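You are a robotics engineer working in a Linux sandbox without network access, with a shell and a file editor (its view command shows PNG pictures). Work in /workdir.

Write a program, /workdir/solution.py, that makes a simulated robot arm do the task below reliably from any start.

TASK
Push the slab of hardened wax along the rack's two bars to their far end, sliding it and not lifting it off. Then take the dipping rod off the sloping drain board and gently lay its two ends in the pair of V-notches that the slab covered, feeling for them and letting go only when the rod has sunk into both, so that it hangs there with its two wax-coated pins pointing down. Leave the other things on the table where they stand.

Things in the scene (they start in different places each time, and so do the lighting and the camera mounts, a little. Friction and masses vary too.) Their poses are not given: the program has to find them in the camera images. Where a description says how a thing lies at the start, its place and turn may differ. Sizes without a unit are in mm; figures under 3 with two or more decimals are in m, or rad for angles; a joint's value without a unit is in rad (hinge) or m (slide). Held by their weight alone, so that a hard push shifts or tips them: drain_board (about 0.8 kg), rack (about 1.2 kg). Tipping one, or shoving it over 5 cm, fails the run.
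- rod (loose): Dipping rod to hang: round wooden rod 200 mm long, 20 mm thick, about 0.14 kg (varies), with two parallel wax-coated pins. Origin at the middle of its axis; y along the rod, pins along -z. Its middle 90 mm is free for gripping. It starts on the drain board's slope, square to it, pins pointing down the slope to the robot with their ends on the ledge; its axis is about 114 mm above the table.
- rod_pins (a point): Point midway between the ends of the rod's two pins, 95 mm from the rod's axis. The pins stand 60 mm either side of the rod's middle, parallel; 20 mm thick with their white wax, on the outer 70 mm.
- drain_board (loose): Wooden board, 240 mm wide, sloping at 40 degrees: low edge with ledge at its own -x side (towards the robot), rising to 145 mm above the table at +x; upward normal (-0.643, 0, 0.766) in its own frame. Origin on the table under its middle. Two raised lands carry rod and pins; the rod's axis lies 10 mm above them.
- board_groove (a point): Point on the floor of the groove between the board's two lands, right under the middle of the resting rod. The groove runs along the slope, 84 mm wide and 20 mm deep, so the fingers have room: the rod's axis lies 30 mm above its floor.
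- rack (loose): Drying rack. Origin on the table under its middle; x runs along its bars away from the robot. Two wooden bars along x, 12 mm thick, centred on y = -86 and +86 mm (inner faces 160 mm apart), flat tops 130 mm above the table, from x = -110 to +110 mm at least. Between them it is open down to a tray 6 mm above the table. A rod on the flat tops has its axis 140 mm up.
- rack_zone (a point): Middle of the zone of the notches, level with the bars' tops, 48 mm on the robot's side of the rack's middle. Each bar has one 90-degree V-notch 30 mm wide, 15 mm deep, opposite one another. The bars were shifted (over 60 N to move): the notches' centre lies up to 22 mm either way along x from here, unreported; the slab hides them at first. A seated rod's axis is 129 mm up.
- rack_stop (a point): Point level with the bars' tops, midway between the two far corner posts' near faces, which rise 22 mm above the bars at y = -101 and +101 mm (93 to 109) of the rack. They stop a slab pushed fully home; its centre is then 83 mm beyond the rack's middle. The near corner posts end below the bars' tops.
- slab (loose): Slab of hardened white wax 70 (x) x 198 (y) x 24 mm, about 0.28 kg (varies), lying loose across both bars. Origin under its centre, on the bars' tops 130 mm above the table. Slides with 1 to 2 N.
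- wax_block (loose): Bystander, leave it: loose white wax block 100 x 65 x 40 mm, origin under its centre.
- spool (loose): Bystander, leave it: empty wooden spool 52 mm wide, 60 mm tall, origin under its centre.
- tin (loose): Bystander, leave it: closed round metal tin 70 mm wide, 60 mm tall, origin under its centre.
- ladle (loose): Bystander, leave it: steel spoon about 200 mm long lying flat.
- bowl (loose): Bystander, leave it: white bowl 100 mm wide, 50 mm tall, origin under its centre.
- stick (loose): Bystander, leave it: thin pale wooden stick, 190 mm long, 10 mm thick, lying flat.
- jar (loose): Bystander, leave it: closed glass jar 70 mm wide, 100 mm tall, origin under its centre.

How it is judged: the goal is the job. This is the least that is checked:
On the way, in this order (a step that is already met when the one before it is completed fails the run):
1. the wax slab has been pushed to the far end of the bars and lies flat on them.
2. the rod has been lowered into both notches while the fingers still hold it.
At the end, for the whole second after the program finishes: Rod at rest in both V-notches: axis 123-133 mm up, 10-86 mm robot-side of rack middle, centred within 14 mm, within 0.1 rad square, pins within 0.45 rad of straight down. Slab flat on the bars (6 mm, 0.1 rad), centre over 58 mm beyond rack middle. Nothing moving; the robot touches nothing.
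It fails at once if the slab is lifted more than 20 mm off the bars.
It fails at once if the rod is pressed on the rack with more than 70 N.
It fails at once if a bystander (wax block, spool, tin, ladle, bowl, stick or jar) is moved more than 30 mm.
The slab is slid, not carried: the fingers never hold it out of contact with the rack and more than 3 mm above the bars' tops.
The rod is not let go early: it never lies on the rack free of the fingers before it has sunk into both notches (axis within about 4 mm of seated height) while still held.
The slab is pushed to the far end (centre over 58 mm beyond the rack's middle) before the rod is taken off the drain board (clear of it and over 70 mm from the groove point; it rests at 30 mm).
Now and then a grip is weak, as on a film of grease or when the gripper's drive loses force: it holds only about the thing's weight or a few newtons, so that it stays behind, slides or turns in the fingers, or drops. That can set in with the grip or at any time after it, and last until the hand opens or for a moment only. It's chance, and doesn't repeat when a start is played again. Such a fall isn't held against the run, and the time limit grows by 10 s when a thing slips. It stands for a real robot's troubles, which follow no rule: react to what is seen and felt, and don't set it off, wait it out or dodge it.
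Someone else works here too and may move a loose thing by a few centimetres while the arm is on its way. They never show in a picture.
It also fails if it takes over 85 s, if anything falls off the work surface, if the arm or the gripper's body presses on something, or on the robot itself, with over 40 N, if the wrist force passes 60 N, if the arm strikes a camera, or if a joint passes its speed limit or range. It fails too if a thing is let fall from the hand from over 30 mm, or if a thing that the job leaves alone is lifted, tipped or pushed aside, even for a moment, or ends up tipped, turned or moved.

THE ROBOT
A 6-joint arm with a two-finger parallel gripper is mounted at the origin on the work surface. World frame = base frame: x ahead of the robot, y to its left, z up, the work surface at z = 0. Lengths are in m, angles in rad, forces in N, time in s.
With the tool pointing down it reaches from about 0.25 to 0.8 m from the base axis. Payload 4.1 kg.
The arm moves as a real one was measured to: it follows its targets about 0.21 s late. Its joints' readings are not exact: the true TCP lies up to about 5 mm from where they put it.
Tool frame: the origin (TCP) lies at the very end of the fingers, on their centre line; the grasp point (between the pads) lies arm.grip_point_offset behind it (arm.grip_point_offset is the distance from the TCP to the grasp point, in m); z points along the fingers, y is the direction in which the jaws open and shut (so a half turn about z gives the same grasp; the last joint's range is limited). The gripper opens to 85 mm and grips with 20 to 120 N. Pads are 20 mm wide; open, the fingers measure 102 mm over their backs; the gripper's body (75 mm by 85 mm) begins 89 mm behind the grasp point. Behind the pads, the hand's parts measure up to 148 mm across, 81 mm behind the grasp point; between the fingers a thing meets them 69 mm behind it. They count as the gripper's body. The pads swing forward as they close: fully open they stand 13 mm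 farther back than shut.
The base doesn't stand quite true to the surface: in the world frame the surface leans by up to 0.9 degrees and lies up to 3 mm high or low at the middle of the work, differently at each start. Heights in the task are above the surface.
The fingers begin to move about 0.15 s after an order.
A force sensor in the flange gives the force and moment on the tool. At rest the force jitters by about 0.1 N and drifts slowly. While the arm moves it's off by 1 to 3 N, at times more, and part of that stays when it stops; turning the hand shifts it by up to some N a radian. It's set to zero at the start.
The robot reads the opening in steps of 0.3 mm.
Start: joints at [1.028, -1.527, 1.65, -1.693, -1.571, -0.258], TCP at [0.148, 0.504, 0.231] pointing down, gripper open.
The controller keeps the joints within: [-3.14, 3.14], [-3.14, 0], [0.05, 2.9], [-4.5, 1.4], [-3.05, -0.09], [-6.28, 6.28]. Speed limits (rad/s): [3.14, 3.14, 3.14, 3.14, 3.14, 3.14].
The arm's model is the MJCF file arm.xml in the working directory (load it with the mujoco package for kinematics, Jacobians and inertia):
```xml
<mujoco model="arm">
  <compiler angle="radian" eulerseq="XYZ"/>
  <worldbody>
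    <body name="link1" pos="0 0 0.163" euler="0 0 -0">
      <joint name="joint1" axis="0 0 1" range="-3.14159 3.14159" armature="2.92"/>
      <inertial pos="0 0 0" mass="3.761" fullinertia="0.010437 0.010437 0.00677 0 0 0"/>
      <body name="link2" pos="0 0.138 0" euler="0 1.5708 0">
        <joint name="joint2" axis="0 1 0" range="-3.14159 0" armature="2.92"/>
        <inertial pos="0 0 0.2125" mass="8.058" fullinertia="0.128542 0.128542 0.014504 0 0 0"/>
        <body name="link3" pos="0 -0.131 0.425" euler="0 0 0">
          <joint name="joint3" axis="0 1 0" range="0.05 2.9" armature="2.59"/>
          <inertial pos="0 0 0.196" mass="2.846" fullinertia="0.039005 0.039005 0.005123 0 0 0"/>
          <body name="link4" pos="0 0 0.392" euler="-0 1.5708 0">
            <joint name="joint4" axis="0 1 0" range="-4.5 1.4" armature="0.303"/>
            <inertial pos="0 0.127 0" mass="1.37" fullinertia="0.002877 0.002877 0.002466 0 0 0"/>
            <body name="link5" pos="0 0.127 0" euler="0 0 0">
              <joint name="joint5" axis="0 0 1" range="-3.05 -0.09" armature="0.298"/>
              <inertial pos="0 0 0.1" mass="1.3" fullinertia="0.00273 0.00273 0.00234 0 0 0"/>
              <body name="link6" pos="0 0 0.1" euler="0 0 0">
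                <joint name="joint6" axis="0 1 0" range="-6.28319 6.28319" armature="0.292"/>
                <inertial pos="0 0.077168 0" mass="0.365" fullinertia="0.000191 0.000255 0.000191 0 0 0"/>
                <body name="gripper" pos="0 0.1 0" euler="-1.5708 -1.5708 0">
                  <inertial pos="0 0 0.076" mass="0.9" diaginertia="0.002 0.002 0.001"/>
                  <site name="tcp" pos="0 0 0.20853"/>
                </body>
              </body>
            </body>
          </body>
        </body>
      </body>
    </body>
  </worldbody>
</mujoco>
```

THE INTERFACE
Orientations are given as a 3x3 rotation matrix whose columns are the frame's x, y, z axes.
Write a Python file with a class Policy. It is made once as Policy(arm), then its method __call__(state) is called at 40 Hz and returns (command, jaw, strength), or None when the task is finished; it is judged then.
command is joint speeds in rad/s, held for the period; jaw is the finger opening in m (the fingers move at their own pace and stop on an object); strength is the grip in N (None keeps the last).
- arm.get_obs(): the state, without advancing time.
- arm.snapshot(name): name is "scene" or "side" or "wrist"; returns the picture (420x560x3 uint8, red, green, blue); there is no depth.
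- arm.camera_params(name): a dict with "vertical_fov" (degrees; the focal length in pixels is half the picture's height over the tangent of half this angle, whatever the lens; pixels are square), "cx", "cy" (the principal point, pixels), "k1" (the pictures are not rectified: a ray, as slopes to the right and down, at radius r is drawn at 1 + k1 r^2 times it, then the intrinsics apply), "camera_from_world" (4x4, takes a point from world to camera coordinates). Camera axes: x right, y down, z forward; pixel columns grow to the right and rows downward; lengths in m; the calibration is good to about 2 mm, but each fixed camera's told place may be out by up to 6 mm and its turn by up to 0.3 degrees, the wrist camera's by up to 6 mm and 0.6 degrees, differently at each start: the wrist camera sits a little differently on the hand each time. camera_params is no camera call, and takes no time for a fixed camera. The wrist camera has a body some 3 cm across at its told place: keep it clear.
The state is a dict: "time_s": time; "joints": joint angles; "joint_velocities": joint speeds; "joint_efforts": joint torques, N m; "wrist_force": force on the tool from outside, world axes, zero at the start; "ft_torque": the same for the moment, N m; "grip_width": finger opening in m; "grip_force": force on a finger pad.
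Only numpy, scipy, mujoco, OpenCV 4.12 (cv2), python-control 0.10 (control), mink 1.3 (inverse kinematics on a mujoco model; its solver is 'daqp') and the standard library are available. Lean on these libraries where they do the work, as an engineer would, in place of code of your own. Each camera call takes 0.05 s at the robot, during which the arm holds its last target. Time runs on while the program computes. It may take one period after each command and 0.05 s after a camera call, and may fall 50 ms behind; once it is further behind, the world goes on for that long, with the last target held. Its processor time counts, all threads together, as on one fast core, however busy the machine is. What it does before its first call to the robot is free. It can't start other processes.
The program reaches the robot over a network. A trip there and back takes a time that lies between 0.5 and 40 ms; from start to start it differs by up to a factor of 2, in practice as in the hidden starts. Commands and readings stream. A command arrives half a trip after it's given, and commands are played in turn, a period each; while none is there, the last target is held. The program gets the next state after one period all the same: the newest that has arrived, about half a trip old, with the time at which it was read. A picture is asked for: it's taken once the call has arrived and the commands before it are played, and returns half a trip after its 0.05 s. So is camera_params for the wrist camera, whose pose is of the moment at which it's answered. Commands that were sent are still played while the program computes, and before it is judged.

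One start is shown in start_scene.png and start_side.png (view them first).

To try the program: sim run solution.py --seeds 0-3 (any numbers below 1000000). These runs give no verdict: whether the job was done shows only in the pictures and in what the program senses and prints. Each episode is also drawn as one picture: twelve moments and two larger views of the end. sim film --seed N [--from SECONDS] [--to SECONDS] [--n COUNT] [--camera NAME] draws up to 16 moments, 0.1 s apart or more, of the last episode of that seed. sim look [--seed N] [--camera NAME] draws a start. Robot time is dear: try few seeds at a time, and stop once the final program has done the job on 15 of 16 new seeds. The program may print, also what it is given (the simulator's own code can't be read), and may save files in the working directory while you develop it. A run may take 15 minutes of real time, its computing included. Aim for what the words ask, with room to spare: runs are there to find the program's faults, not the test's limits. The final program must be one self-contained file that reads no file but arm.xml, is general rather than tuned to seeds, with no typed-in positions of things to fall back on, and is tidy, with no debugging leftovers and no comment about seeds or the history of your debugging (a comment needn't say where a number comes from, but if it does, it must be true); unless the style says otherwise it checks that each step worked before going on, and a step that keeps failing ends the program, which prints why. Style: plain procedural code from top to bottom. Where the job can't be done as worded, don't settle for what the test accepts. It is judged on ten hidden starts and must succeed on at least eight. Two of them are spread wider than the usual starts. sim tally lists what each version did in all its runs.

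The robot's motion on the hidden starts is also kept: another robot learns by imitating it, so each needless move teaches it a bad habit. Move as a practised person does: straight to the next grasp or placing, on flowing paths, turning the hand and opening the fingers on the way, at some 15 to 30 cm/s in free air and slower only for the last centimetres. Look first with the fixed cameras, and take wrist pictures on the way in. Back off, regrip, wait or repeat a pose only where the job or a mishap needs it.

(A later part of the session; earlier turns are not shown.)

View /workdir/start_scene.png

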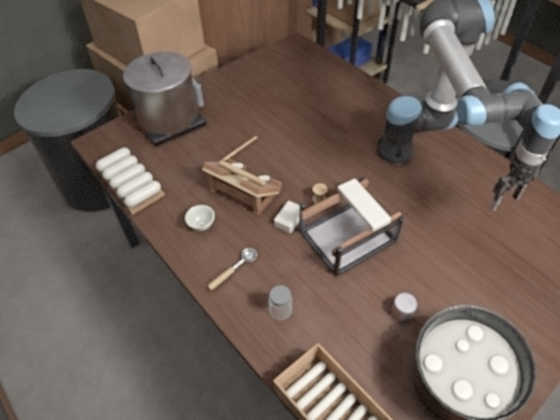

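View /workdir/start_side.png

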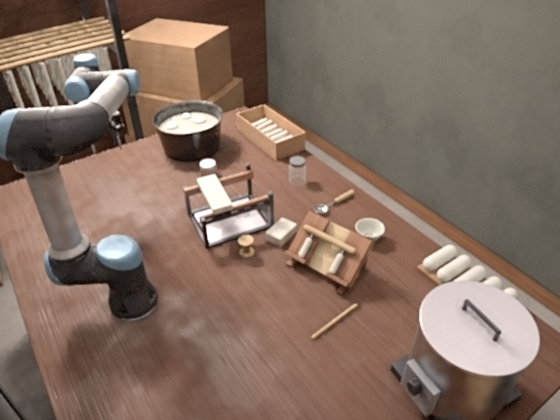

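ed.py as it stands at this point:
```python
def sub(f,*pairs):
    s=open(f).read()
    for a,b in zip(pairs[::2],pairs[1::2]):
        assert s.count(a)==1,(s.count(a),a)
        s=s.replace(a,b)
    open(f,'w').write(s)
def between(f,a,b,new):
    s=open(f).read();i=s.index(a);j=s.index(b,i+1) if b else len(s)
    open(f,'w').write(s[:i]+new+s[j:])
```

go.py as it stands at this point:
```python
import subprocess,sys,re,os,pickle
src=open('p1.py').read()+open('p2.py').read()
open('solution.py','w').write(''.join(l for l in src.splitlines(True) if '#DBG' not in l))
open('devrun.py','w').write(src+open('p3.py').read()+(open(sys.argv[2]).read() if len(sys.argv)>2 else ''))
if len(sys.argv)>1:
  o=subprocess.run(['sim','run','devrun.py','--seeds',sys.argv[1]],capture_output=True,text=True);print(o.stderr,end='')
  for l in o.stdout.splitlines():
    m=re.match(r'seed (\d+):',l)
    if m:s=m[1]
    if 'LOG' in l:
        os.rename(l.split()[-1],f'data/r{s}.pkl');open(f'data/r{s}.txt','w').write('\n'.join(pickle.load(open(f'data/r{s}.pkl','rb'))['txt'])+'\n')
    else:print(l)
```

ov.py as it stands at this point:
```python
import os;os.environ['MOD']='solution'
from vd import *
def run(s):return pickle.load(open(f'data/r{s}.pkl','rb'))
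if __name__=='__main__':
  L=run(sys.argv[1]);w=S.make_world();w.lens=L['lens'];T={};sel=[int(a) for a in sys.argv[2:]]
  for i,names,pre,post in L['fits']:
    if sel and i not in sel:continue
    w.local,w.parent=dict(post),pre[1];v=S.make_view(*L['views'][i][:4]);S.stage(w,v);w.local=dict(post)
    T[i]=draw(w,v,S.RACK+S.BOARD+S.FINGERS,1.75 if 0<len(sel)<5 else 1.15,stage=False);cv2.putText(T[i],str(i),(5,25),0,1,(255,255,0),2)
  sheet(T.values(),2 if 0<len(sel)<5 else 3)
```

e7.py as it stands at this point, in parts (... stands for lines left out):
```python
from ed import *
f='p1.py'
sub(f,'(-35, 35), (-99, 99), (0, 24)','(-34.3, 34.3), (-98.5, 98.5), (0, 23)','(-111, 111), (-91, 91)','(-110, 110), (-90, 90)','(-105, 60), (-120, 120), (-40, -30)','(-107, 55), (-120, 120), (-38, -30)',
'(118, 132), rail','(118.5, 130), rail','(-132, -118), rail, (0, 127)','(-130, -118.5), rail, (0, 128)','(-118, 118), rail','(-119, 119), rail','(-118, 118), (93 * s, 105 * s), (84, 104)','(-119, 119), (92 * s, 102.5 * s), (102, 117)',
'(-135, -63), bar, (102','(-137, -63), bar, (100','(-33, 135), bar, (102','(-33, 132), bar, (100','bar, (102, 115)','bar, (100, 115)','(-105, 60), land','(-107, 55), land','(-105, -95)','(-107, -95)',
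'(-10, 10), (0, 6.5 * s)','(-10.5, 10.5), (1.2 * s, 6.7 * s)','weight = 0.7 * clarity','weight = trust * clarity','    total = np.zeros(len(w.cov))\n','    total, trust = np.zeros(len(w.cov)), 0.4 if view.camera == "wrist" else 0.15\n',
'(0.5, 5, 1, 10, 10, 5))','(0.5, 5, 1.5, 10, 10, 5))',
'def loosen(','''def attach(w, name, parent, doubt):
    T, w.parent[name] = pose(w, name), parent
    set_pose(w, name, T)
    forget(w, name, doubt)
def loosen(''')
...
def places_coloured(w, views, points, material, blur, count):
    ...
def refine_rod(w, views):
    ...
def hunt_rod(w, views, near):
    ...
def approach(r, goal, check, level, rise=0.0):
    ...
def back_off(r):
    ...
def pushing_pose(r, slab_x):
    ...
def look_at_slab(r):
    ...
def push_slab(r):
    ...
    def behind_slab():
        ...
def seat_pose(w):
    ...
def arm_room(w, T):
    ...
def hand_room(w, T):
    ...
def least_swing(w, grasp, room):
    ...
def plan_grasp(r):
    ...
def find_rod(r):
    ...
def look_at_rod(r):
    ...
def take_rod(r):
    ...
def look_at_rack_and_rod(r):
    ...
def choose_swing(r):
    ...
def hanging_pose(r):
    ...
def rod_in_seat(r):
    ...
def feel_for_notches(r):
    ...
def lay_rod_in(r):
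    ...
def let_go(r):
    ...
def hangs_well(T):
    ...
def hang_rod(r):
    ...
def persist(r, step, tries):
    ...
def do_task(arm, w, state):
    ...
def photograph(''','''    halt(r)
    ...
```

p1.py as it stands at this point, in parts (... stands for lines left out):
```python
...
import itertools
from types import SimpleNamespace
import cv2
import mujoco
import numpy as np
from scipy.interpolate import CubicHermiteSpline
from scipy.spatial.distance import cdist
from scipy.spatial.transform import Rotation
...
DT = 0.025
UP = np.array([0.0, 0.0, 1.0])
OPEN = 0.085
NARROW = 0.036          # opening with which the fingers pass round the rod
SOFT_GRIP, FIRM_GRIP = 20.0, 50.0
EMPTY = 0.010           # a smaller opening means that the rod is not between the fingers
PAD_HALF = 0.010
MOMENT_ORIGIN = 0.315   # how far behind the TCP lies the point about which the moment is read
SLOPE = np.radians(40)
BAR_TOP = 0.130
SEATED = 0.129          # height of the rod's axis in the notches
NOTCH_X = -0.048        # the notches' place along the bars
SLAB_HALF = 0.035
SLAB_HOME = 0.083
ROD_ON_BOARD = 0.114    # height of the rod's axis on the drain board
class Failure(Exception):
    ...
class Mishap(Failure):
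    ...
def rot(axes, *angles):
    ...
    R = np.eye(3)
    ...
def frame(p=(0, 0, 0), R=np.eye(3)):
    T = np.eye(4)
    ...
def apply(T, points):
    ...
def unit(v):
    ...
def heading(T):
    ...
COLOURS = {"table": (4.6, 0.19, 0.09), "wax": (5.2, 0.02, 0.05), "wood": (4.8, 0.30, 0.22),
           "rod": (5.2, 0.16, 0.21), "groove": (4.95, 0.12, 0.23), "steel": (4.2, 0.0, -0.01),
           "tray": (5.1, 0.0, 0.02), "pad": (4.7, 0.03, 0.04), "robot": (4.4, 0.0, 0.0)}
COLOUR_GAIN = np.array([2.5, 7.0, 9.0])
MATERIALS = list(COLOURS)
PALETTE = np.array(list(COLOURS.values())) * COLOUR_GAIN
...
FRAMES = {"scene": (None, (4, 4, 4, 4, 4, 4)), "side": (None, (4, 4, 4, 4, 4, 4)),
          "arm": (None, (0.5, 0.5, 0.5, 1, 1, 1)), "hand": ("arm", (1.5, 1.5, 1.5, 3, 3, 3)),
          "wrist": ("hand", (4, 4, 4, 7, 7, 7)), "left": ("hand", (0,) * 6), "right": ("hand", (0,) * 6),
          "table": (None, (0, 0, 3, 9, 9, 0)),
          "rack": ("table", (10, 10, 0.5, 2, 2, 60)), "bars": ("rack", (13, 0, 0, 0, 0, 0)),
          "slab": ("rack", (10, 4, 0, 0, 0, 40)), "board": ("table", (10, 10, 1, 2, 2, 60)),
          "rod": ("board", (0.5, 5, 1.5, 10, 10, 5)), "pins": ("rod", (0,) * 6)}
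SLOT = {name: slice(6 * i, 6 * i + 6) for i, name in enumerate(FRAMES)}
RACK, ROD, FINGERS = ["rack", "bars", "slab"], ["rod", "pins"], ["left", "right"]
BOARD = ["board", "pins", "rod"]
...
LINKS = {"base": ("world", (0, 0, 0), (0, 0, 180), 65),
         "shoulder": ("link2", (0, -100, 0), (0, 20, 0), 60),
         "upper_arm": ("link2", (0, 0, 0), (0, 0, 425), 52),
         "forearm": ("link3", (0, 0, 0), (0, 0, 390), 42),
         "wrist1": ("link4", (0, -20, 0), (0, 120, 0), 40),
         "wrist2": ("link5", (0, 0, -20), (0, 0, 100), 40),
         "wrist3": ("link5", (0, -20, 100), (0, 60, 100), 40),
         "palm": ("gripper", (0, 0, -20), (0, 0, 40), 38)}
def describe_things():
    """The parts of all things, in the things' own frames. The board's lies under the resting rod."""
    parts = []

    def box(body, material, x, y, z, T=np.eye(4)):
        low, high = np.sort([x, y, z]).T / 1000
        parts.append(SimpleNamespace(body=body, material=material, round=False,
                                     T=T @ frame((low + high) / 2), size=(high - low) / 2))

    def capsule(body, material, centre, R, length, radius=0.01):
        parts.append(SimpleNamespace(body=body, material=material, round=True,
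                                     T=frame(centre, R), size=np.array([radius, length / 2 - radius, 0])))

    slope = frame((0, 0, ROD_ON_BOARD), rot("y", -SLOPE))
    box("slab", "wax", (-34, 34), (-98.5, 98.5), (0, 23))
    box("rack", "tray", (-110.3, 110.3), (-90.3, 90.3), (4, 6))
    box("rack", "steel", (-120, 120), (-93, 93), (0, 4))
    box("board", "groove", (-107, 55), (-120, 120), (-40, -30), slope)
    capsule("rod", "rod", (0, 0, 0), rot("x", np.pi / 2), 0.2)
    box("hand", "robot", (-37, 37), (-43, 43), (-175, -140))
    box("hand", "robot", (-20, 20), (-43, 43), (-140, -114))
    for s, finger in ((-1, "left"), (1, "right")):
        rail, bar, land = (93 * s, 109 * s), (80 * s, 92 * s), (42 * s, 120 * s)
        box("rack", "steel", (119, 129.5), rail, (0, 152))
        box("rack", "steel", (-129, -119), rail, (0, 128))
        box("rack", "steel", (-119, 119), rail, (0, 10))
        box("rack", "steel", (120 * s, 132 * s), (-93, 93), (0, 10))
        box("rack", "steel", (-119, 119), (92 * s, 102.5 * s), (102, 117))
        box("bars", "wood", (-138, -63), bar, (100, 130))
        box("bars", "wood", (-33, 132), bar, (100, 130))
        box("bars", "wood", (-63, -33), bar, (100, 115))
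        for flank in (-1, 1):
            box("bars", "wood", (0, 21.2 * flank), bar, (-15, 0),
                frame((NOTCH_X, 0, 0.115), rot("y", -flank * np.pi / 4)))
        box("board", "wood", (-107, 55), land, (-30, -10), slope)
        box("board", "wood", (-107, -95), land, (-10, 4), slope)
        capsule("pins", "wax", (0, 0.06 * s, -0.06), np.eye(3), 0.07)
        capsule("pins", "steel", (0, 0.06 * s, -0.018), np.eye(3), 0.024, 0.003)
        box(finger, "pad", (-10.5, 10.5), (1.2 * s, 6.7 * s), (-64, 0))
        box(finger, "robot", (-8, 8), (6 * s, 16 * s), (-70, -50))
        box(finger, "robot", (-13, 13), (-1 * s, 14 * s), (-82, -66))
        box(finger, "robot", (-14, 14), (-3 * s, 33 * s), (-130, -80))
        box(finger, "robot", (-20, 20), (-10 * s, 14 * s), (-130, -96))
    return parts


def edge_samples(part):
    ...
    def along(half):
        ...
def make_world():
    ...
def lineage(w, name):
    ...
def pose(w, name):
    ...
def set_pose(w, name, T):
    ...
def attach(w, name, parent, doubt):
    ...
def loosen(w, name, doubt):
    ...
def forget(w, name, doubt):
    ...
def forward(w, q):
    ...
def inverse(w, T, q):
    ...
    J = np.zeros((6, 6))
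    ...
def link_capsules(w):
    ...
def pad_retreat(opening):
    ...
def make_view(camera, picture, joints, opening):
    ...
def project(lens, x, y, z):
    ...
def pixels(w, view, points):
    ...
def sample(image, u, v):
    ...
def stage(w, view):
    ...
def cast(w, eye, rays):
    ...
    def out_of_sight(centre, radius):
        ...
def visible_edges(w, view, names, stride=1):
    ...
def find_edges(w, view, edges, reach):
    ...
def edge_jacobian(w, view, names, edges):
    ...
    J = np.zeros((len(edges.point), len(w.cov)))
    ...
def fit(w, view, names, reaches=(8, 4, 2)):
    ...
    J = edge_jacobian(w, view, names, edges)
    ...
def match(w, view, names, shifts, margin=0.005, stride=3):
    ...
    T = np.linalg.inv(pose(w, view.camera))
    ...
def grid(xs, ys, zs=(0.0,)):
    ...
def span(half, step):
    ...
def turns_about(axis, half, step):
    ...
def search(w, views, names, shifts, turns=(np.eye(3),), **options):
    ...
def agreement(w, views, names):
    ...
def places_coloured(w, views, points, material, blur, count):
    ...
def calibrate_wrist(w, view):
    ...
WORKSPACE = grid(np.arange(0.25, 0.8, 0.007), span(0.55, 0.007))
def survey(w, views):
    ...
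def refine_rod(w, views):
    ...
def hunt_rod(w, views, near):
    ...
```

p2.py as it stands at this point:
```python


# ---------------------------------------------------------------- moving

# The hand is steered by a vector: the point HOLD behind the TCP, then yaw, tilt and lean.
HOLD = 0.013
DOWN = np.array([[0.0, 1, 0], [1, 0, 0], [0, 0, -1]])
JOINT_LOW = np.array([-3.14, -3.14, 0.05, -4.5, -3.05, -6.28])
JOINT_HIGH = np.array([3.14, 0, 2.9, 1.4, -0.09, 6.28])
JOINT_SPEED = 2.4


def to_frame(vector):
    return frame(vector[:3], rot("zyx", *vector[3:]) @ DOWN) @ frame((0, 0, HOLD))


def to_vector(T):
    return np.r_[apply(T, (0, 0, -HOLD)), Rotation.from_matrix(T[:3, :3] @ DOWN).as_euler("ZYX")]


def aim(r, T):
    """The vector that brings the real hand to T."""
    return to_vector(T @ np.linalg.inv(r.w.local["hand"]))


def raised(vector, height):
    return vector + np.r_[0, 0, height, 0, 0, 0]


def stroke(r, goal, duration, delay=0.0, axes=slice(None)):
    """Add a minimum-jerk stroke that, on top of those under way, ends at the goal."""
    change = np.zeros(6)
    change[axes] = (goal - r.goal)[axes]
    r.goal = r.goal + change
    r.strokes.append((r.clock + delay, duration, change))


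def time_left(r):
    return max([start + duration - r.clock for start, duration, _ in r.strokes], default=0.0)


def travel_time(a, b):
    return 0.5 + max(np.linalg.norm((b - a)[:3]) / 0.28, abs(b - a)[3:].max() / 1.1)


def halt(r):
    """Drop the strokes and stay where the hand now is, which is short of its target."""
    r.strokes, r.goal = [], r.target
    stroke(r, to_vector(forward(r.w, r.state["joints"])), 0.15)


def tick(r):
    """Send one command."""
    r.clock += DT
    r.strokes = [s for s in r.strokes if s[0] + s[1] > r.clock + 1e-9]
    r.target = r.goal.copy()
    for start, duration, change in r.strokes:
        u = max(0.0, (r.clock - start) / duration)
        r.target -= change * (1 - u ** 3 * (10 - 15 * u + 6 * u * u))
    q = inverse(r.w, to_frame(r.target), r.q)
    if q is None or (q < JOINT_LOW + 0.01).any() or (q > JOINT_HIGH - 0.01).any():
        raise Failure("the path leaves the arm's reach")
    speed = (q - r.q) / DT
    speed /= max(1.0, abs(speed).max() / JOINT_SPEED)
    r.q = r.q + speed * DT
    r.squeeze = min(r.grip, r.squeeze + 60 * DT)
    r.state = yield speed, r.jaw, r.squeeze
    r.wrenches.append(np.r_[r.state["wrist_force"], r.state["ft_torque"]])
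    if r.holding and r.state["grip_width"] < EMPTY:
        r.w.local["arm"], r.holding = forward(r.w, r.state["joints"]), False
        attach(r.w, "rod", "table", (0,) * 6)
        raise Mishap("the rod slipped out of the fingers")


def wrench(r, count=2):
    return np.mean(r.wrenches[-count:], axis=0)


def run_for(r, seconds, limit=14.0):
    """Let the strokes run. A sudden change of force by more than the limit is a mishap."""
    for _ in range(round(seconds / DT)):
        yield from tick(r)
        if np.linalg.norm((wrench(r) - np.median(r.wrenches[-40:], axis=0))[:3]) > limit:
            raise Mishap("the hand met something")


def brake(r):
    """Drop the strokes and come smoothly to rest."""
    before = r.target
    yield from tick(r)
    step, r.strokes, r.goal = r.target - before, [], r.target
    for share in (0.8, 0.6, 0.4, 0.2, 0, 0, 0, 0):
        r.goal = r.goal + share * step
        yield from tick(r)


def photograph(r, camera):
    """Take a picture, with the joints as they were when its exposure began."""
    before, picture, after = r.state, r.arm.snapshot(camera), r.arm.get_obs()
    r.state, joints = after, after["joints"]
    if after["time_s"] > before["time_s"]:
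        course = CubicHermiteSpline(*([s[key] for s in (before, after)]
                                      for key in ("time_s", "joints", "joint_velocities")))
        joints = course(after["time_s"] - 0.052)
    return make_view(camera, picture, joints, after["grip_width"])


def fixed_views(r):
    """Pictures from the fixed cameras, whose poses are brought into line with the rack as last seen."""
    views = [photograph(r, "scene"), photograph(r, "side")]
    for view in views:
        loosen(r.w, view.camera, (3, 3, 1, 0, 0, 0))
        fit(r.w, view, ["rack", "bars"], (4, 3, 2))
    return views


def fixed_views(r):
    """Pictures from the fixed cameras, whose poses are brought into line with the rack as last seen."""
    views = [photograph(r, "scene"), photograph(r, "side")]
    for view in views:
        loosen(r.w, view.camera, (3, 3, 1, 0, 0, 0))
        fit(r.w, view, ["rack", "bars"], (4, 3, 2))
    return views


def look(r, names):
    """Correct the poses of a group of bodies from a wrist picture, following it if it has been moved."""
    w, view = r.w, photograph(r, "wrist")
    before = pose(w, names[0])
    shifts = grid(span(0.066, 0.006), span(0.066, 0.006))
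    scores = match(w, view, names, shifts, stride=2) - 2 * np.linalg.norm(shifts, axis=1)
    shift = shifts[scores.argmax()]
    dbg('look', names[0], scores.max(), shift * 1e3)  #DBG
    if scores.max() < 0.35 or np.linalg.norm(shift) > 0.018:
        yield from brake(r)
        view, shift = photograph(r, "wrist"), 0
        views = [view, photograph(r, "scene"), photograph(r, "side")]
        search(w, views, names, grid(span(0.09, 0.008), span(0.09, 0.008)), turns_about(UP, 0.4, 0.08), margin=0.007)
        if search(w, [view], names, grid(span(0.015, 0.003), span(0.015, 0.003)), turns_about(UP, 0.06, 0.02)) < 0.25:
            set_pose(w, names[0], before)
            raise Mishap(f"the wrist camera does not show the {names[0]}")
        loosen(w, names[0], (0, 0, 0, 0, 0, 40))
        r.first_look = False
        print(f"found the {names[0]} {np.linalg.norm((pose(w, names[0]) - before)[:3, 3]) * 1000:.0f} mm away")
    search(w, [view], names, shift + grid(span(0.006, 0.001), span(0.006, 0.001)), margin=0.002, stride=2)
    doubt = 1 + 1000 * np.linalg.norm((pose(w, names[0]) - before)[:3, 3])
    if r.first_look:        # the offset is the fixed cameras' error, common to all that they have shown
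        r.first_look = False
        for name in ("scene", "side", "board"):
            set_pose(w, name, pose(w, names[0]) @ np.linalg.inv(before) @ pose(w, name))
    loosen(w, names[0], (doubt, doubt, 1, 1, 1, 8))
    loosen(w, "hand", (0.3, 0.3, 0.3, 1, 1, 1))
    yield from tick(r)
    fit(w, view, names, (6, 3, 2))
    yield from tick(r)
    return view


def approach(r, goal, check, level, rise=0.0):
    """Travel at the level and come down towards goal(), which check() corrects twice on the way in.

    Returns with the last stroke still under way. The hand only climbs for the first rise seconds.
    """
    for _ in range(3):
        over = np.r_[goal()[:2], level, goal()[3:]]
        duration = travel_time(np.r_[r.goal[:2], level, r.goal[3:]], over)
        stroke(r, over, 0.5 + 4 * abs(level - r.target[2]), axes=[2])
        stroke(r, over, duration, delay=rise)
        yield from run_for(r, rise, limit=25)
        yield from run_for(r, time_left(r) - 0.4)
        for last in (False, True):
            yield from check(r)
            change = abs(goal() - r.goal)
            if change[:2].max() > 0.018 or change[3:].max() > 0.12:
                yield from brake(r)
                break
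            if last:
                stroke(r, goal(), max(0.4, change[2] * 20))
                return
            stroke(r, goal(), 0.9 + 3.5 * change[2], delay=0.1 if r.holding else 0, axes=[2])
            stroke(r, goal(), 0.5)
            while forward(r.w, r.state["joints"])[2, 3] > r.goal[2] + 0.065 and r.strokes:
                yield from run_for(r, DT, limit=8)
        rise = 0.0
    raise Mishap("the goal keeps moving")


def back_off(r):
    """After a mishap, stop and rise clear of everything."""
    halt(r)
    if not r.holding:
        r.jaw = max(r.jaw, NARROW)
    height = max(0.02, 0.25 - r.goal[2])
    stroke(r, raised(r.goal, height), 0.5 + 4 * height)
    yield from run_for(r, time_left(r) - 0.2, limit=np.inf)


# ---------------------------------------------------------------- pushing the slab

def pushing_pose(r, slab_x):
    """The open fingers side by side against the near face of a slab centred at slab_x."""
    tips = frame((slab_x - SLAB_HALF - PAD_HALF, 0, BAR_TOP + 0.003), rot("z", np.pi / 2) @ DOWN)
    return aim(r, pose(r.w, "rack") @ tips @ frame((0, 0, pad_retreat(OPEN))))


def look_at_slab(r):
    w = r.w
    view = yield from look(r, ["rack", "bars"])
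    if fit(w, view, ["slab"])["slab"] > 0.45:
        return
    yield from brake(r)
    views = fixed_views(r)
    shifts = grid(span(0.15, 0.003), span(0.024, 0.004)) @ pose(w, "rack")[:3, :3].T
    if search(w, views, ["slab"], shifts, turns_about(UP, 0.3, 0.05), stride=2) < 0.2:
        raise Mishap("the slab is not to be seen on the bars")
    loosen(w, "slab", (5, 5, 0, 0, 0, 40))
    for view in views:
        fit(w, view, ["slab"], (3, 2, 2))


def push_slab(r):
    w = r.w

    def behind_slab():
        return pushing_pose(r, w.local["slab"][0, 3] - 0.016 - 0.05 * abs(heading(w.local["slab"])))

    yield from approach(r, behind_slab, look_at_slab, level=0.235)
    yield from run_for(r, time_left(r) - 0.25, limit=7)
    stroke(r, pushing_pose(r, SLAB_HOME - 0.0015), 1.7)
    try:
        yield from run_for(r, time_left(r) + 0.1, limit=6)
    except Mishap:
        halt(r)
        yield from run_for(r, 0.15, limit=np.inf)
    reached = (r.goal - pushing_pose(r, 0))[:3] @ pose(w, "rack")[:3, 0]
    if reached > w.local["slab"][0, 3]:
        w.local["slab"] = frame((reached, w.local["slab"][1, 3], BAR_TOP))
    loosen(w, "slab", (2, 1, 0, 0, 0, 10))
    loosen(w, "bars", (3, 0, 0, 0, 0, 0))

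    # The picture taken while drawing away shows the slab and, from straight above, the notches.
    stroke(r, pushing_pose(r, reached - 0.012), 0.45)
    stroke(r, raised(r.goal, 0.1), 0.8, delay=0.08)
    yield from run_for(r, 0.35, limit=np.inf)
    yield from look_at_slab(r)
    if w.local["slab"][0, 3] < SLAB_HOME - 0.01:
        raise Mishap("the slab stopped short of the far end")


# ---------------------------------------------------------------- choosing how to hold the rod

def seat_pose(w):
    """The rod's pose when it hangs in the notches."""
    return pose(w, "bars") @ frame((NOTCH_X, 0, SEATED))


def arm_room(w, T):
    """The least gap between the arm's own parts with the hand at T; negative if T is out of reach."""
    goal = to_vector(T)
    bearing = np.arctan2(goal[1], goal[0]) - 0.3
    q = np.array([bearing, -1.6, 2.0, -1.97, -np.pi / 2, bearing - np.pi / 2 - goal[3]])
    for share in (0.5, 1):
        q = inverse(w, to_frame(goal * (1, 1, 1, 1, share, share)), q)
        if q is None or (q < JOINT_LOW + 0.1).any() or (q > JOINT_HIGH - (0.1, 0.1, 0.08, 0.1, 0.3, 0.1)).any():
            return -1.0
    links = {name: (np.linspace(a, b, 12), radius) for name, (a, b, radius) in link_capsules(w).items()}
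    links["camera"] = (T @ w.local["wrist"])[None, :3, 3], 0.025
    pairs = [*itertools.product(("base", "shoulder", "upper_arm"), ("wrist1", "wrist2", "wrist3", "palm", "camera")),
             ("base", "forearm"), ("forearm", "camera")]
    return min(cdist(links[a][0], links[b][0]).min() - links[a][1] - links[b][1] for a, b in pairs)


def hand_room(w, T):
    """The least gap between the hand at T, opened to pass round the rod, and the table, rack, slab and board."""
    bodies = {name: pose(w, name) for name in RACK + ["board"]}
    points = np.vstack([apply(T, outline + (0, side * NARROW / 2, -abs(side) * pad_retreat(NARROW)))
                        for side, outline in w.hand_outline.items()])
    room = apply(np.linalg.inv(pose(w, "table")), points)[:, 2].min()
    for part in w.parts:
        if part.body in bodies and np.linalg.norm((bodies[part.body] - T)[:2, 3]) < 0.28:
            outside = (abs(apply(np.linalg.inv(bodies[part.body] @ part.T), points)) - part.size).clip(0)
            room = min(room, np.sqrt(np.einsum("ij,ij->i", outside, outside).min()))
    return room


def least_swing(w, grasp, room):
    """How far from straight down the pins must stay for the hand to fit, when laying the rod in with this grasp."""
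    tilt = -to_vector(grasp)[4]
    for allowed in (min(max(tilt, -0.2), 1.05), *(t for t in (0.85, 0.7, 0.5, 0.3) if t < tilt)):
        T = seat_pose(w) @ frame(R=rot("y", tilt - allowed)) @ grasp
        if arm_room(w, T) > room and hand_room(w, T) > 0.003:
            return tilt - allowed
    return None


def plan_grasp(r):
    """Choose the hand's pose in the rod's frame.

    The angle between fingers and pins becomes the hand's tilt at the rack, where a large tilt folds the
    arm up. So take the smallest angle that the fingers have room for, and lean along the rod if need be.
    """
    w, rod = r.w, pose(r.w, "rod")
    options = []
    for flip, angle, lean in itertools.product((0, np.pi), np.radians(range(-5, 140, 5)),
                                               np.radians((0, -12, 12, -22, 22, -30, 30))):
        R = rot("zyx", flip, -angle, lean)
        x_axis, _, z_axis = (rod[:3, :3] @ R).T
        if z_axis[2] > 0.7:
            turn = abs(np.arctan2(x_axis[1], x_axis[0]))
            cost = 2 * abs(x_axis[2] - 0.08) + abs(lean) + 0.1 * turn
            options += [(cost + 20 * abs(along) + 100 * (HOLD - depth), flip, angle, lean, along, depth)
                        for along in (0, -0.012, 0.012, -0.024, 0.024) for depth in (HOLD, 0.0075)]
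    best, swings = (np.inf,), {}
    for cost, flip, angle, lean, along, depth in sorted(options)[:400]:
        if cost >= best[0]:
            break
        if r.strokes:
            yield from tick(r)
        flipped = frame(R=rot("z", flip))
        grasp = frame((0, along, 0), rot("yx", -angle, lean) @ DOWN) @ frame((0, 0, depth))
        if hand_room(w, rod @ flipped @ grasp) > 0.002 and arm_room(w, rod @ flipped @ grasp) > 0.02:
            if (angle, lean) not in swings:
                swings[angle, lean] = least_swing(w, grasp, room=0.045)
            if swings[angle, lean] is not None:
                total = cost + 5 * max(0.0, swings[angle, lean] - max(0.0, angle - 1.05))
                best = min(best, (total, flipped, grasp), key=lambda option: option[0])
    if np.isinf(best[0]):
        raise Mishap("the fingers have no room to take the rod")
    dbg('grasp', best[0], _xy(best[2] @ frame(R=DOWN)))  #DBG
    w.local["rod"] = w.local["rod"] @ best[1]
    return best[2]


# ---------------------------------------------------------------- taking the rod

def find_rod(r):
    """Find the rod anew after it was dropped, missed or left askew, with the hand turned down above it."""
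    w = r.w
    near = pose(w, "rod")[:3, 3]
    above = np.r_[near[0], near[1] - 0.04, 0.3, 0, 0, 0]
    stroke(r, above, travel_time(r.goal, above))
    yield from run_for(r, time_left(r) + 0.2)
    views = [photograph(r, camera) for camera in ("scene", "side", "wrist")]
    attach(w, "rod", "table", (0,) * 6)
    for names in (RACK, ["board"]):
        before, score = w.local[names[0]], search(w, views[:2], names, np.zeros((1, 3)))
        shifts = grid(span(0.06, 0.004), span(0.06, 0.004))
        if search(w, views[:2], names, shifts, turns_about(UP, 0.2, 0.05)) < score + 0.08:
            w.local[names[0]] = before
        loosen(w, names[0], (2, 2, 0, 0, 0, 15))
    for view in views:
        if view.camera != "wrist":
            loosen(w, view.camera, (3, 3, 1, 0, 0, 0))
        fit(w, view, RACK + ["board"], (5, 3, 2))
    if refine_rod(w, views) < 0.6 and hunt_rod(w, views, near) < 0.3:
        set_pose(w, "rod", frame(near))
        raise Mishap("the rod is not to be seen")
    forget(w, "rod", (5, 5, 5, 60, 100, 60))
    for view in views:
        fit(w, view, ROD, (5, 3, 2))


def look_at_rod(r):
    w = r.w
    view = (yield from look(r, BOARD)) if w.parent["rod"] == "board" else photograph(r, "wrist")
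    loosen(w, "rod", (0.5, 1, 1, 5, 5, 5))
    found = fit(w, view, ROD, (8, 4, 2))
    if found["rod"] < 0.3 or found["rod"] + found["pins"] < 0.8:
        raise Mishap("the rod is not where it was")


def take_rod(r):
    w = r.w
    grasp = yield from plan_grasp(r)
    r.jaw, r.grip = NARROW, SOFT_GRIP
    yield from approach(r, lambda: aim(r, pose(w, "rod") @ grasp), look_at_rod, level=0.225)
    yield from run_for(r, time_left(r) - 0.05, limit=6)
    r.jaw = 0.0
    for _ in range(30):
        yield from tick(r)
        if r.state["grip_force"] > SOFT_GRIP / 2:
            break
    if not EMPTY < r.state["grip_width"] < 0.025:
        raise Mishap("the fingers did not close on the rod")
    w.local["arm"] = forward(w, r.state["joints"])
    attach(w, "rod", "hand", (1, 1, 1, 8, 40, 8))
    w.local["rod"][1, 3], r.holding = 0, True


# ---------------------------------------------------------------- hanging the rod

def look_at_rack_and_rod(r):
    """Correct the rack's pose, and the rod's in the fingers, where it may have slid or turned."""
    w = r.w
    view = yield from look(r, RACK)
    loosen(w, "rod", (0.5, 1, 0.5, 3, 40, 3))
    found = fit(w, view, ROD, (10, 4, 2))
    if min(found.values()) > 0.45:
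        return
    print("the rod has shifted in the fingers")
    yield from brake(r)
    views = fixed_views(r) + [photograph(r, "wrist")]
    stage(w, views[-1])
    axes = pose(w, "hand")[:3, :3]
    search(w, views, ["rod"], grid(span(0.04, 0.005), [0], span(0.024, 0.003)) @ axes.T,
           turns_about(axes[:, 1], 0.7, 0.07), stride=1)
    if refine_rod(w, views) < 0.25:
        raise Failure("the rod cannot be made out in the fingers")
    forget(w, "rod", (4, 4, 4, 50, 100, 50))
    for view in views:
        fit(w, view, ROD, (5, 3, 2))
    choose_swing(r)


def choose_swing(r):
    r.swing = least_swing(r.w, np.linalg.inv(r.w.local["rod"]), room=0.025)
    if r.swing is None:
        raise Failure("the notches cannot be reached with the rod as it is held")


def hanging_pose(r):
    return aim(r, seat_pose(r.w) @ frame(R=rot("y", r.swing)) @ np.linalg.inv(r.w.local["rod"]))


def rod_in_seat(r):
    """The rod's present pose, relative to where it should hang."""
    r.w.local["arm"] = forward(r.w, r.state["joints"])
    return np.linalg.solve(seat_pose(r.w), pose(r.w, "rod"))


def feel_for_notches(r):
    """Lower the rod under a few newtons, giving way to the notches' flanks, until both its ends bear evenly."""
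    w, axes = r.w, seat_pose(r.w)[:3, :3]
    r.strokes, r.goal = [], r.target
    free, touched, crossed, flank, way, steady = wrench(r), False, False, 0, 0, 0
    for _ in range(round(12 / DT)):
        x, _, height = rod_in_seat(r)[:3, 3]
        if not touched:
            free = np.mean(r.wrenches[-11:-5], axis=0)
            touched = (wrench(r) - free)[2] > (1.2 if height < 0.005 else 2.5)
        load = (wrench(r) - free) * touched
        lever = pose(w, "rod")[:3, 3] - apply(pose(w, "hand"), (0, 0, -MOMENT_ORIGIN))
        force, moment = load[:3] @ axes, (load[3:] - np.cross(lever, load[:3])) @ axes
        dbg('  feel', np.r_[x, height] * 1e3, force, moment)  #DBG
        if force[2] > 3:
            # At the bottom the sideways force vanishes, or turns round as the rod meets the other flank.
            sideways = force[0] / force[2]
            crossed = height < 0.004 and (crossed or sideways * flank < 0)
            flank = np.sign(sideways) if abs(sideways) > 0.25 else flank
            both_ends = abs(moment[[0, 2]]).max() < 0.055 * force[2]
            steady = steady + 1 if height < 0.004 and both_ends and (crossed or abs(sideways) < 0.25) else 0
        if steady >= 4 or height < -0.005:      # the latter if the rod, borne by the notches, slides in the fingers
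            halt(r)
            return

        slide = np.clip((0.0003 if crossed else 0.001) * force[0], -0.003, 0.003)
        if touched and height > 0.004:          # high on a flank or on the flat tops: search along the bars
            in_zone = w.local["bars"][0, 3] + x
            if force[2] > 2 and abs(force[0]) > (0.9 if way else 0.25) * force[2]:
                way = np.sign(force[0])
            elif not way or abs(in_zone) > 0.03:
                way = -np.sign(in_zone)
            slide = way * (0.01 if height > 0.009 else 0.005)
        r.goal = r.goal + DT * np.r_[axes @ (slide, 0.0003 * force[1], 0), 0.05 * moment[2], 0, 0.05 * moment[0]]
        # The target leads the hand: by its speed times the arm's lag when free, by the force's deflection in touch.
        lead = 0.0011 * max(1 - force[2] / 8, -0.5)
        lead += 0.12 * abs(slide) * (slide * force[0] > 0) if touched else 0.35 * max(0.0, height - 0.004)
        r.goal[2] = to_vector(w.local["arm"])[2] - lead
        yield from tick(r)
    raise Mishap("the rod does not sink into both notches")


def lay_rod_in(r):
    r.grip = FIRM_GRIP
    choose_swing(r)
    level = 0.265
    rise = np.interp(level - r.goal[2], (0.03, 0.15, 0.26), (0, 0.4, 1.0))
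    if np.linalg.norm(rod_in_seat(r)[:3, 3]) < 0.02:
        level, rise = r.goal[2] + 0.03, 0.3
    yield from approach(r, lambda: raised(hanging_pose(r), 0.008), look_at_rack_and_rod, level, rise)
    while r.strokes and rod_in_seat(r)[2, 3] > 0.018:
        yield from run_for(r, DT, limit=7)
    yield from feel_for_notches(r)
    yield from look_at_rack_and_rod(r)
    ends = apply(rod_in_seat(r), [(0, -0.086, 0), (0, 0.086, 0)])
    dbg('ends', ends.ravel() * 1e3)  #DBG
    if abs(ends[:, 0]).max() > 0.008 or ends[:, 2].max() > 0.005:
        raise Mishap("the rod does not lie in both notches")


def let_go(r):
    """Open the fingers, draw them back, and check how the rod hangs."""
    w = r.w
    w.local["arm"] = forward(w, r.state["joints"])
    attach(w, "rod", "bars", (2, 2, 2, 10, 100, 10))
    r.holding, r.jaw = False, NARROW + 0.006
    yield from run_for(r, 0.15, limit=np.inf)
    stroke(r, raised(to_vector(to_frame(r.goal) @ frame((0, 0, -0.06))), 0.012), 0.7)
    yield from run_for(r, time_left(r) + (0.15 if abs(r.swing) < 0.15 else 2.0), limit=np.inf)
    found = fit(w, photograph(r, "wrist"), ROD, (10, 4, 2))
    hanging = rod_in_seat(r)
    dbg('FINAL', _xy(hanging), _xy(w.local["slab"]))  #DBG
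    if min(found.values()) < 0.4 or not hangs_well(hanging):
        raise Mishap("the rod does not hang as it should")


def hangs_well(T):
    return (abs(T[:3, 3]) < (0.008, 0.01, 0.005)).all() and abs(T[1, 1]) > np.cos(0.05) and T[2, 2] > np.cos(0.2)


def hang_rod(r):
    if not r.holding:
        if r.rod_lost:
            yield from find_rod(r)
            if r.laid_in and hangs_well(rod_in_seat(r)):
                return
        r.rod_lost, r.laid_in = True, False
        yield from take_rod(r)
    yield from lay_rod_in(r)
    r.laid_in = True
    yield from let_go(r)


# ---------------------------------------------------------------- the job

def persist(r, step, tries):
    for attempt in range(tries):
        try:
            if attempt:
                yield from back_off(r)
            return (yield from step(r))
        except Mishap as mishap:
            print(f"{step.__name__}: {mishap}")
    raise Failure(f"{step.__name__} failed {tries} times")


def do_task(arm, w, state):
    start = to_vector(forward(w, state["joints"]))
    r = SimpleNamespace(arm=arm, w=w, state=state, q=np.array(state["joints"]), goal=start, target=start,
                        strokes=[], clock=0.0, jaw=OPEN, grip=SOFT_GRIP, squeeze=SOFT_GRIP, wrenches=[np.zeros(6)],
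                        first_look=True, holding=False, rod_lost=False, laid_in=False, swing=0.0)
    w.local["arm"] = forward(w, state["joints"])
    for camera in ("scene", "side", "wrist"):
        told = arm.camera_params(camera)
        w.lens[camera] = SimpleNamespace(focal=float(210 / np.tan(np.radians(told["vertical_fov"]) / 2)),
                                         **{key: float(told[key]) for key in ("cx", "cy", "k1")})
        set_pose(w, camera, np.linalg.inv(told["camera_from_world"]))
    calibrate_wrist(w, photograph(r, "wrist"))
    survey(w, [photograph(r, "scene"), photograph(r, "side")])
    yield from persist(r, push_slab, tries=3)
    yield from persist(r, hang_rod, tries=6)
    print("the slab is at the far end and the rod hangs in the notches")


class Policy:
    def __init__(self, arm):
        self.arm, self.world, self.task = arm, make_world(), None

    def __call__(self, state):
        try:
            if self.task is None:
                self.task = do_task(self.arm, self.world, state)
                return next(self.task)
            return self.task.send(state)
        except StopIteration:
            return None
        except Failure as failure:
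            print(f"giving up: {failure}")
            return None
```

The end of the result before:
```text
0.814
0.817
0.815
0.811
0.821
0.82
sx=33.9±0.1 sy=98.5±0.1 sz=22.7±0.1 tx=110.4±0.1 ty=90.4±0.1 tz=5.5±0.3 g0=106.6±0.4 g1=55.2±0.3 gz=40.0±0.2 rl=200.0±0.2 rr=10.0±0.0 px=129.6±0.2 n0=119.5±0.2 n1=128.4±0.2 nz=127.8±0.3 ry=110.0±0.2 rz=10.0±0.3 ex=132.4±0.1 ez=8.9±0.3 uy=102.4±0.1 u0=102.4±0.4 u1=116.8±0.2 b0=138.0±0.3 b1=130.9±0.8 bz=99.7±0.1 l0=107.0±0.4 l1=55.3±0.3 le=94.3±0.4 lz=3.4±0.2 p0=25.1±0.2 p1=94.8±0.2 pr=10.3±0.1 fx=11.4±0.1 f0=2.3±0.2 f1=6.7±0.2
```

```bash
cd /workdir; python - <<'E'
from ed import *
sub('p1.py','(-137, -63)','(-138, -63)','(-38, -30)','(-40, -30)','(118.5, 130), rail','(119, 129.5), rail','(-130, -118.5)','(-129, -119)','(-34.3, 34.3)','(-34, 34)','(-110, 110), (-90, 90)','(-110.3, 110.3), (-90.3, 90.3)')
sub('p2.py','abs(ends[:, 0]).max() > 0.006','abs(ends[:, 0]).max() > 0.008','(0.006, 0.01, 0.005)','(0.008, 0.01, 0.005)')
E
python go.py 6-13; grep -E 'grasp|FINAL' data/r{6,7,8,9,10,11,12,13}.txt
python - <<'E'
from ov import *
A=[]
for s in range(16):
    D=load(s);q=D['st']['joints'];w=world({'wrist':D['wrist'][1]},q);w0=w.local['wrist'];v=S.make_view('wrist',D['wrist'][0],q,.0852);S.calibrate_wrist(w,v);A.append((np.linalg.inv(w0)@w.local['wrist'])[:3,3]*1e3)
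print(np.round(A,1).T,np.mean(A,0))
E
```

```text
seed 6: ran (17.6 s, 0.35 s of it while the program computed)
  peaks (forces smoothed over 0.04 s; joint_speed as a share of its limit): {'wrist_N': 14.29, 'joint_speed': 0.76}
  printed:
    the slab is at the far end and the rod hangs in the notches
seed 7: ran (18.08 s, 0.47 s of it while the program computed)
  peaks (forces smoothed over 0.04 s; joint_speed as a share of its limit): {'wrist_N': 10.55, 'joint_speed': 0.65}
  printed:
    the slab is at the far end and the rod hangs in the notches
seed 8: ran (17.87 s, 0.36 s of it while the program computed)
  peaks (forces smoothed over 0.04 s; joint_speed as a share of its limit): {'wrist_N': 13.79, 'joint_speed': 0.76}
  printed:
    the slab is at the far end and the rod hangs in the notches
seed 9: ran (16.49 s, 0.32 s of it while the program computed)
  peaks (forces smoothed over 0.04 s; joint_speed as a share of its limit): {'wrist_N': 11.94, 'joint_speed': 0.76}
  printed:
    the slab is at the far end and the rod hangs in the notches
seed 10: ran (17.47 s, 0.34 s of it while the program computed)
  peaks (forces smoothed over 0.04 s; joint_speed as a share of its limit): {'wrist_N': 9.88, 'joint_speed': 0.76}
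  printed:
    the slab is at the far end and the rod hangs in the notches
seed 11: ran (19.01 s, 0.3 s of it while the program computed)
  peaks (forces smoothed over 0.04 s; joint_speed as a share of its limit): {'wrist_N': 15.75, 'joint_speed': 0.76}
  printed:
    the slab is at the far end and the rod hangs in the notches
seed 12: ran (18.27 s, 0.33 s of it while the program computed)
  peaks (forces smoothed over 0.04 s; joint_speed as a share of its limit): {'wrist_N': 12.32, 'joint_speed': 0.62}
  printed:
    the slab is at the far end and the rod hangs in the notches
seed 13: ran (16.96 s, 0.54 s of it while the program computed)
  peaks (forces smoothed over 0.04 s; joint_speed as a share of its limit): {'wrist_N': 13.99, 'joint_speed': 0.74}
  printed:
    the slab is at the far end and the rod hangs in the notches
seed 6 drawn, picture: /workdir/pics/film_33_6.png
seed 7 drawn, picture: /workdir/pics/film_33_7.png
seed 8 drawn, picture: /workdir/pics/film_33_8.png
seed 9 drawn, picture: /workdir/pics/film_33_9.png
seed 10 drawn, picture: /workdir/pics/film_33_10.png
seed 11 drawn, picture: /workdir/pics/film_33_11.png
seed 12 drawn, picture: /workdir/pics/film_33_12.png
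seed 13 drawn, picture: /workdir/pics/film_33_13.png
8 run
data/r6.txt:  6.65 grasp 0.361 [  9.2   0.   -9.2   0.  -45.    0. ]
data/r6.txt: 16.13 FINAL [-0.8 -0.1  0.5 -0.  -0.  -0. ] [ 81.4   3.  130.    0.1   0.    0. ]
data/r7.txt:  6.00 grasp 0.028 [ 10.6   0.   -7.5   0.  -55.    0. ]
data/r7.txt: 16.62 FINAL [-2.8 -0.1  1.   0.1  0.5  0.1] [ 83.   -0.1 130.    0.    0.    0. ]
data/r8.txt:  6.71 grasp 0.196 [ 10.    0.   -8.4   0.  -50.    0. ]
data/r8.txt: 16.41 FINAL [-0.9 -0.2  0.8  0.  -0.1  0.1] [ 83.6  -2.8 130.   -0.1   0.    0. ]
data/r9.txt:  5.87 grasp 0.012 [ 10.6   0.   -7.5   0.  -55.    0. ]
data/r9.txt: 15.03 FINAL [-0.7  0.1  0.9 -0.1 -0.3  0.1] [ 79.9   1.8 130.    0.2   0.    0. ]
data/r10.txt:  6.72 grasp 0.007 [ 10.6   0.   -7.5   0.  -55.    0. ]
data/r10.txt: 16.01 FINAL [-0.8 -0.3  0.9  0.   0.3  0. ] [ 81.5   1.1 130.    0.1   0.    0. ]
data/r11.txt:  6.88 grasp 0.026 [ 10.6   0.   -7.5   0.  -55.    0. ]
data/r11.txt: 17.54 FINAL [-0.4  0.2  1.1 -0.1  0.3  0. ] [ 81.8  -2.3 130.    0.1   0.    0. ]
data/r12.txt:  5.61 grasp 0.030 [ 10.6   0.   -7.5   0.  -55.    0. ]
data/r12.txt: 16.81 FINAL [-0.   0.2  0.2  0.   0.4  0.1] [ 81.6  -2.4 130.   -0.1   0.    0. ]
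data/r13.txt:  5.99 grasp 0.011 [ 10.6   0.   -7.5   0.  -55.    0. ]
data/r13.txt: 15.50 FINAL [-0.8  0.5  0.3 -0.   0.   0.1] [ 79.4  -0.3 130.    0.3   0.    0. ]
[[-2.5  2.  -2.2 -1.7 -1.7 -3.  -1.6  1.   1.8 -4.   2.1 -3.1 -1.4 -4.7 -3.2  3.6]
 [-3.6 -2.9 -4.7 -1.   1.3  4.7  0.  -0.6 -1.5 -0.1 -4.2 -4.6  0.2 -1.5 -3.5 -1. ]
 [ 6.5 -0.5  0.8  5.3 -1.1 -1.4  5.9  7.9  7.8 -0.8  1.3 -0.7  5.4  3.7  2.2  6.2]] [-1.1696 -1.433   3.031 ]
```

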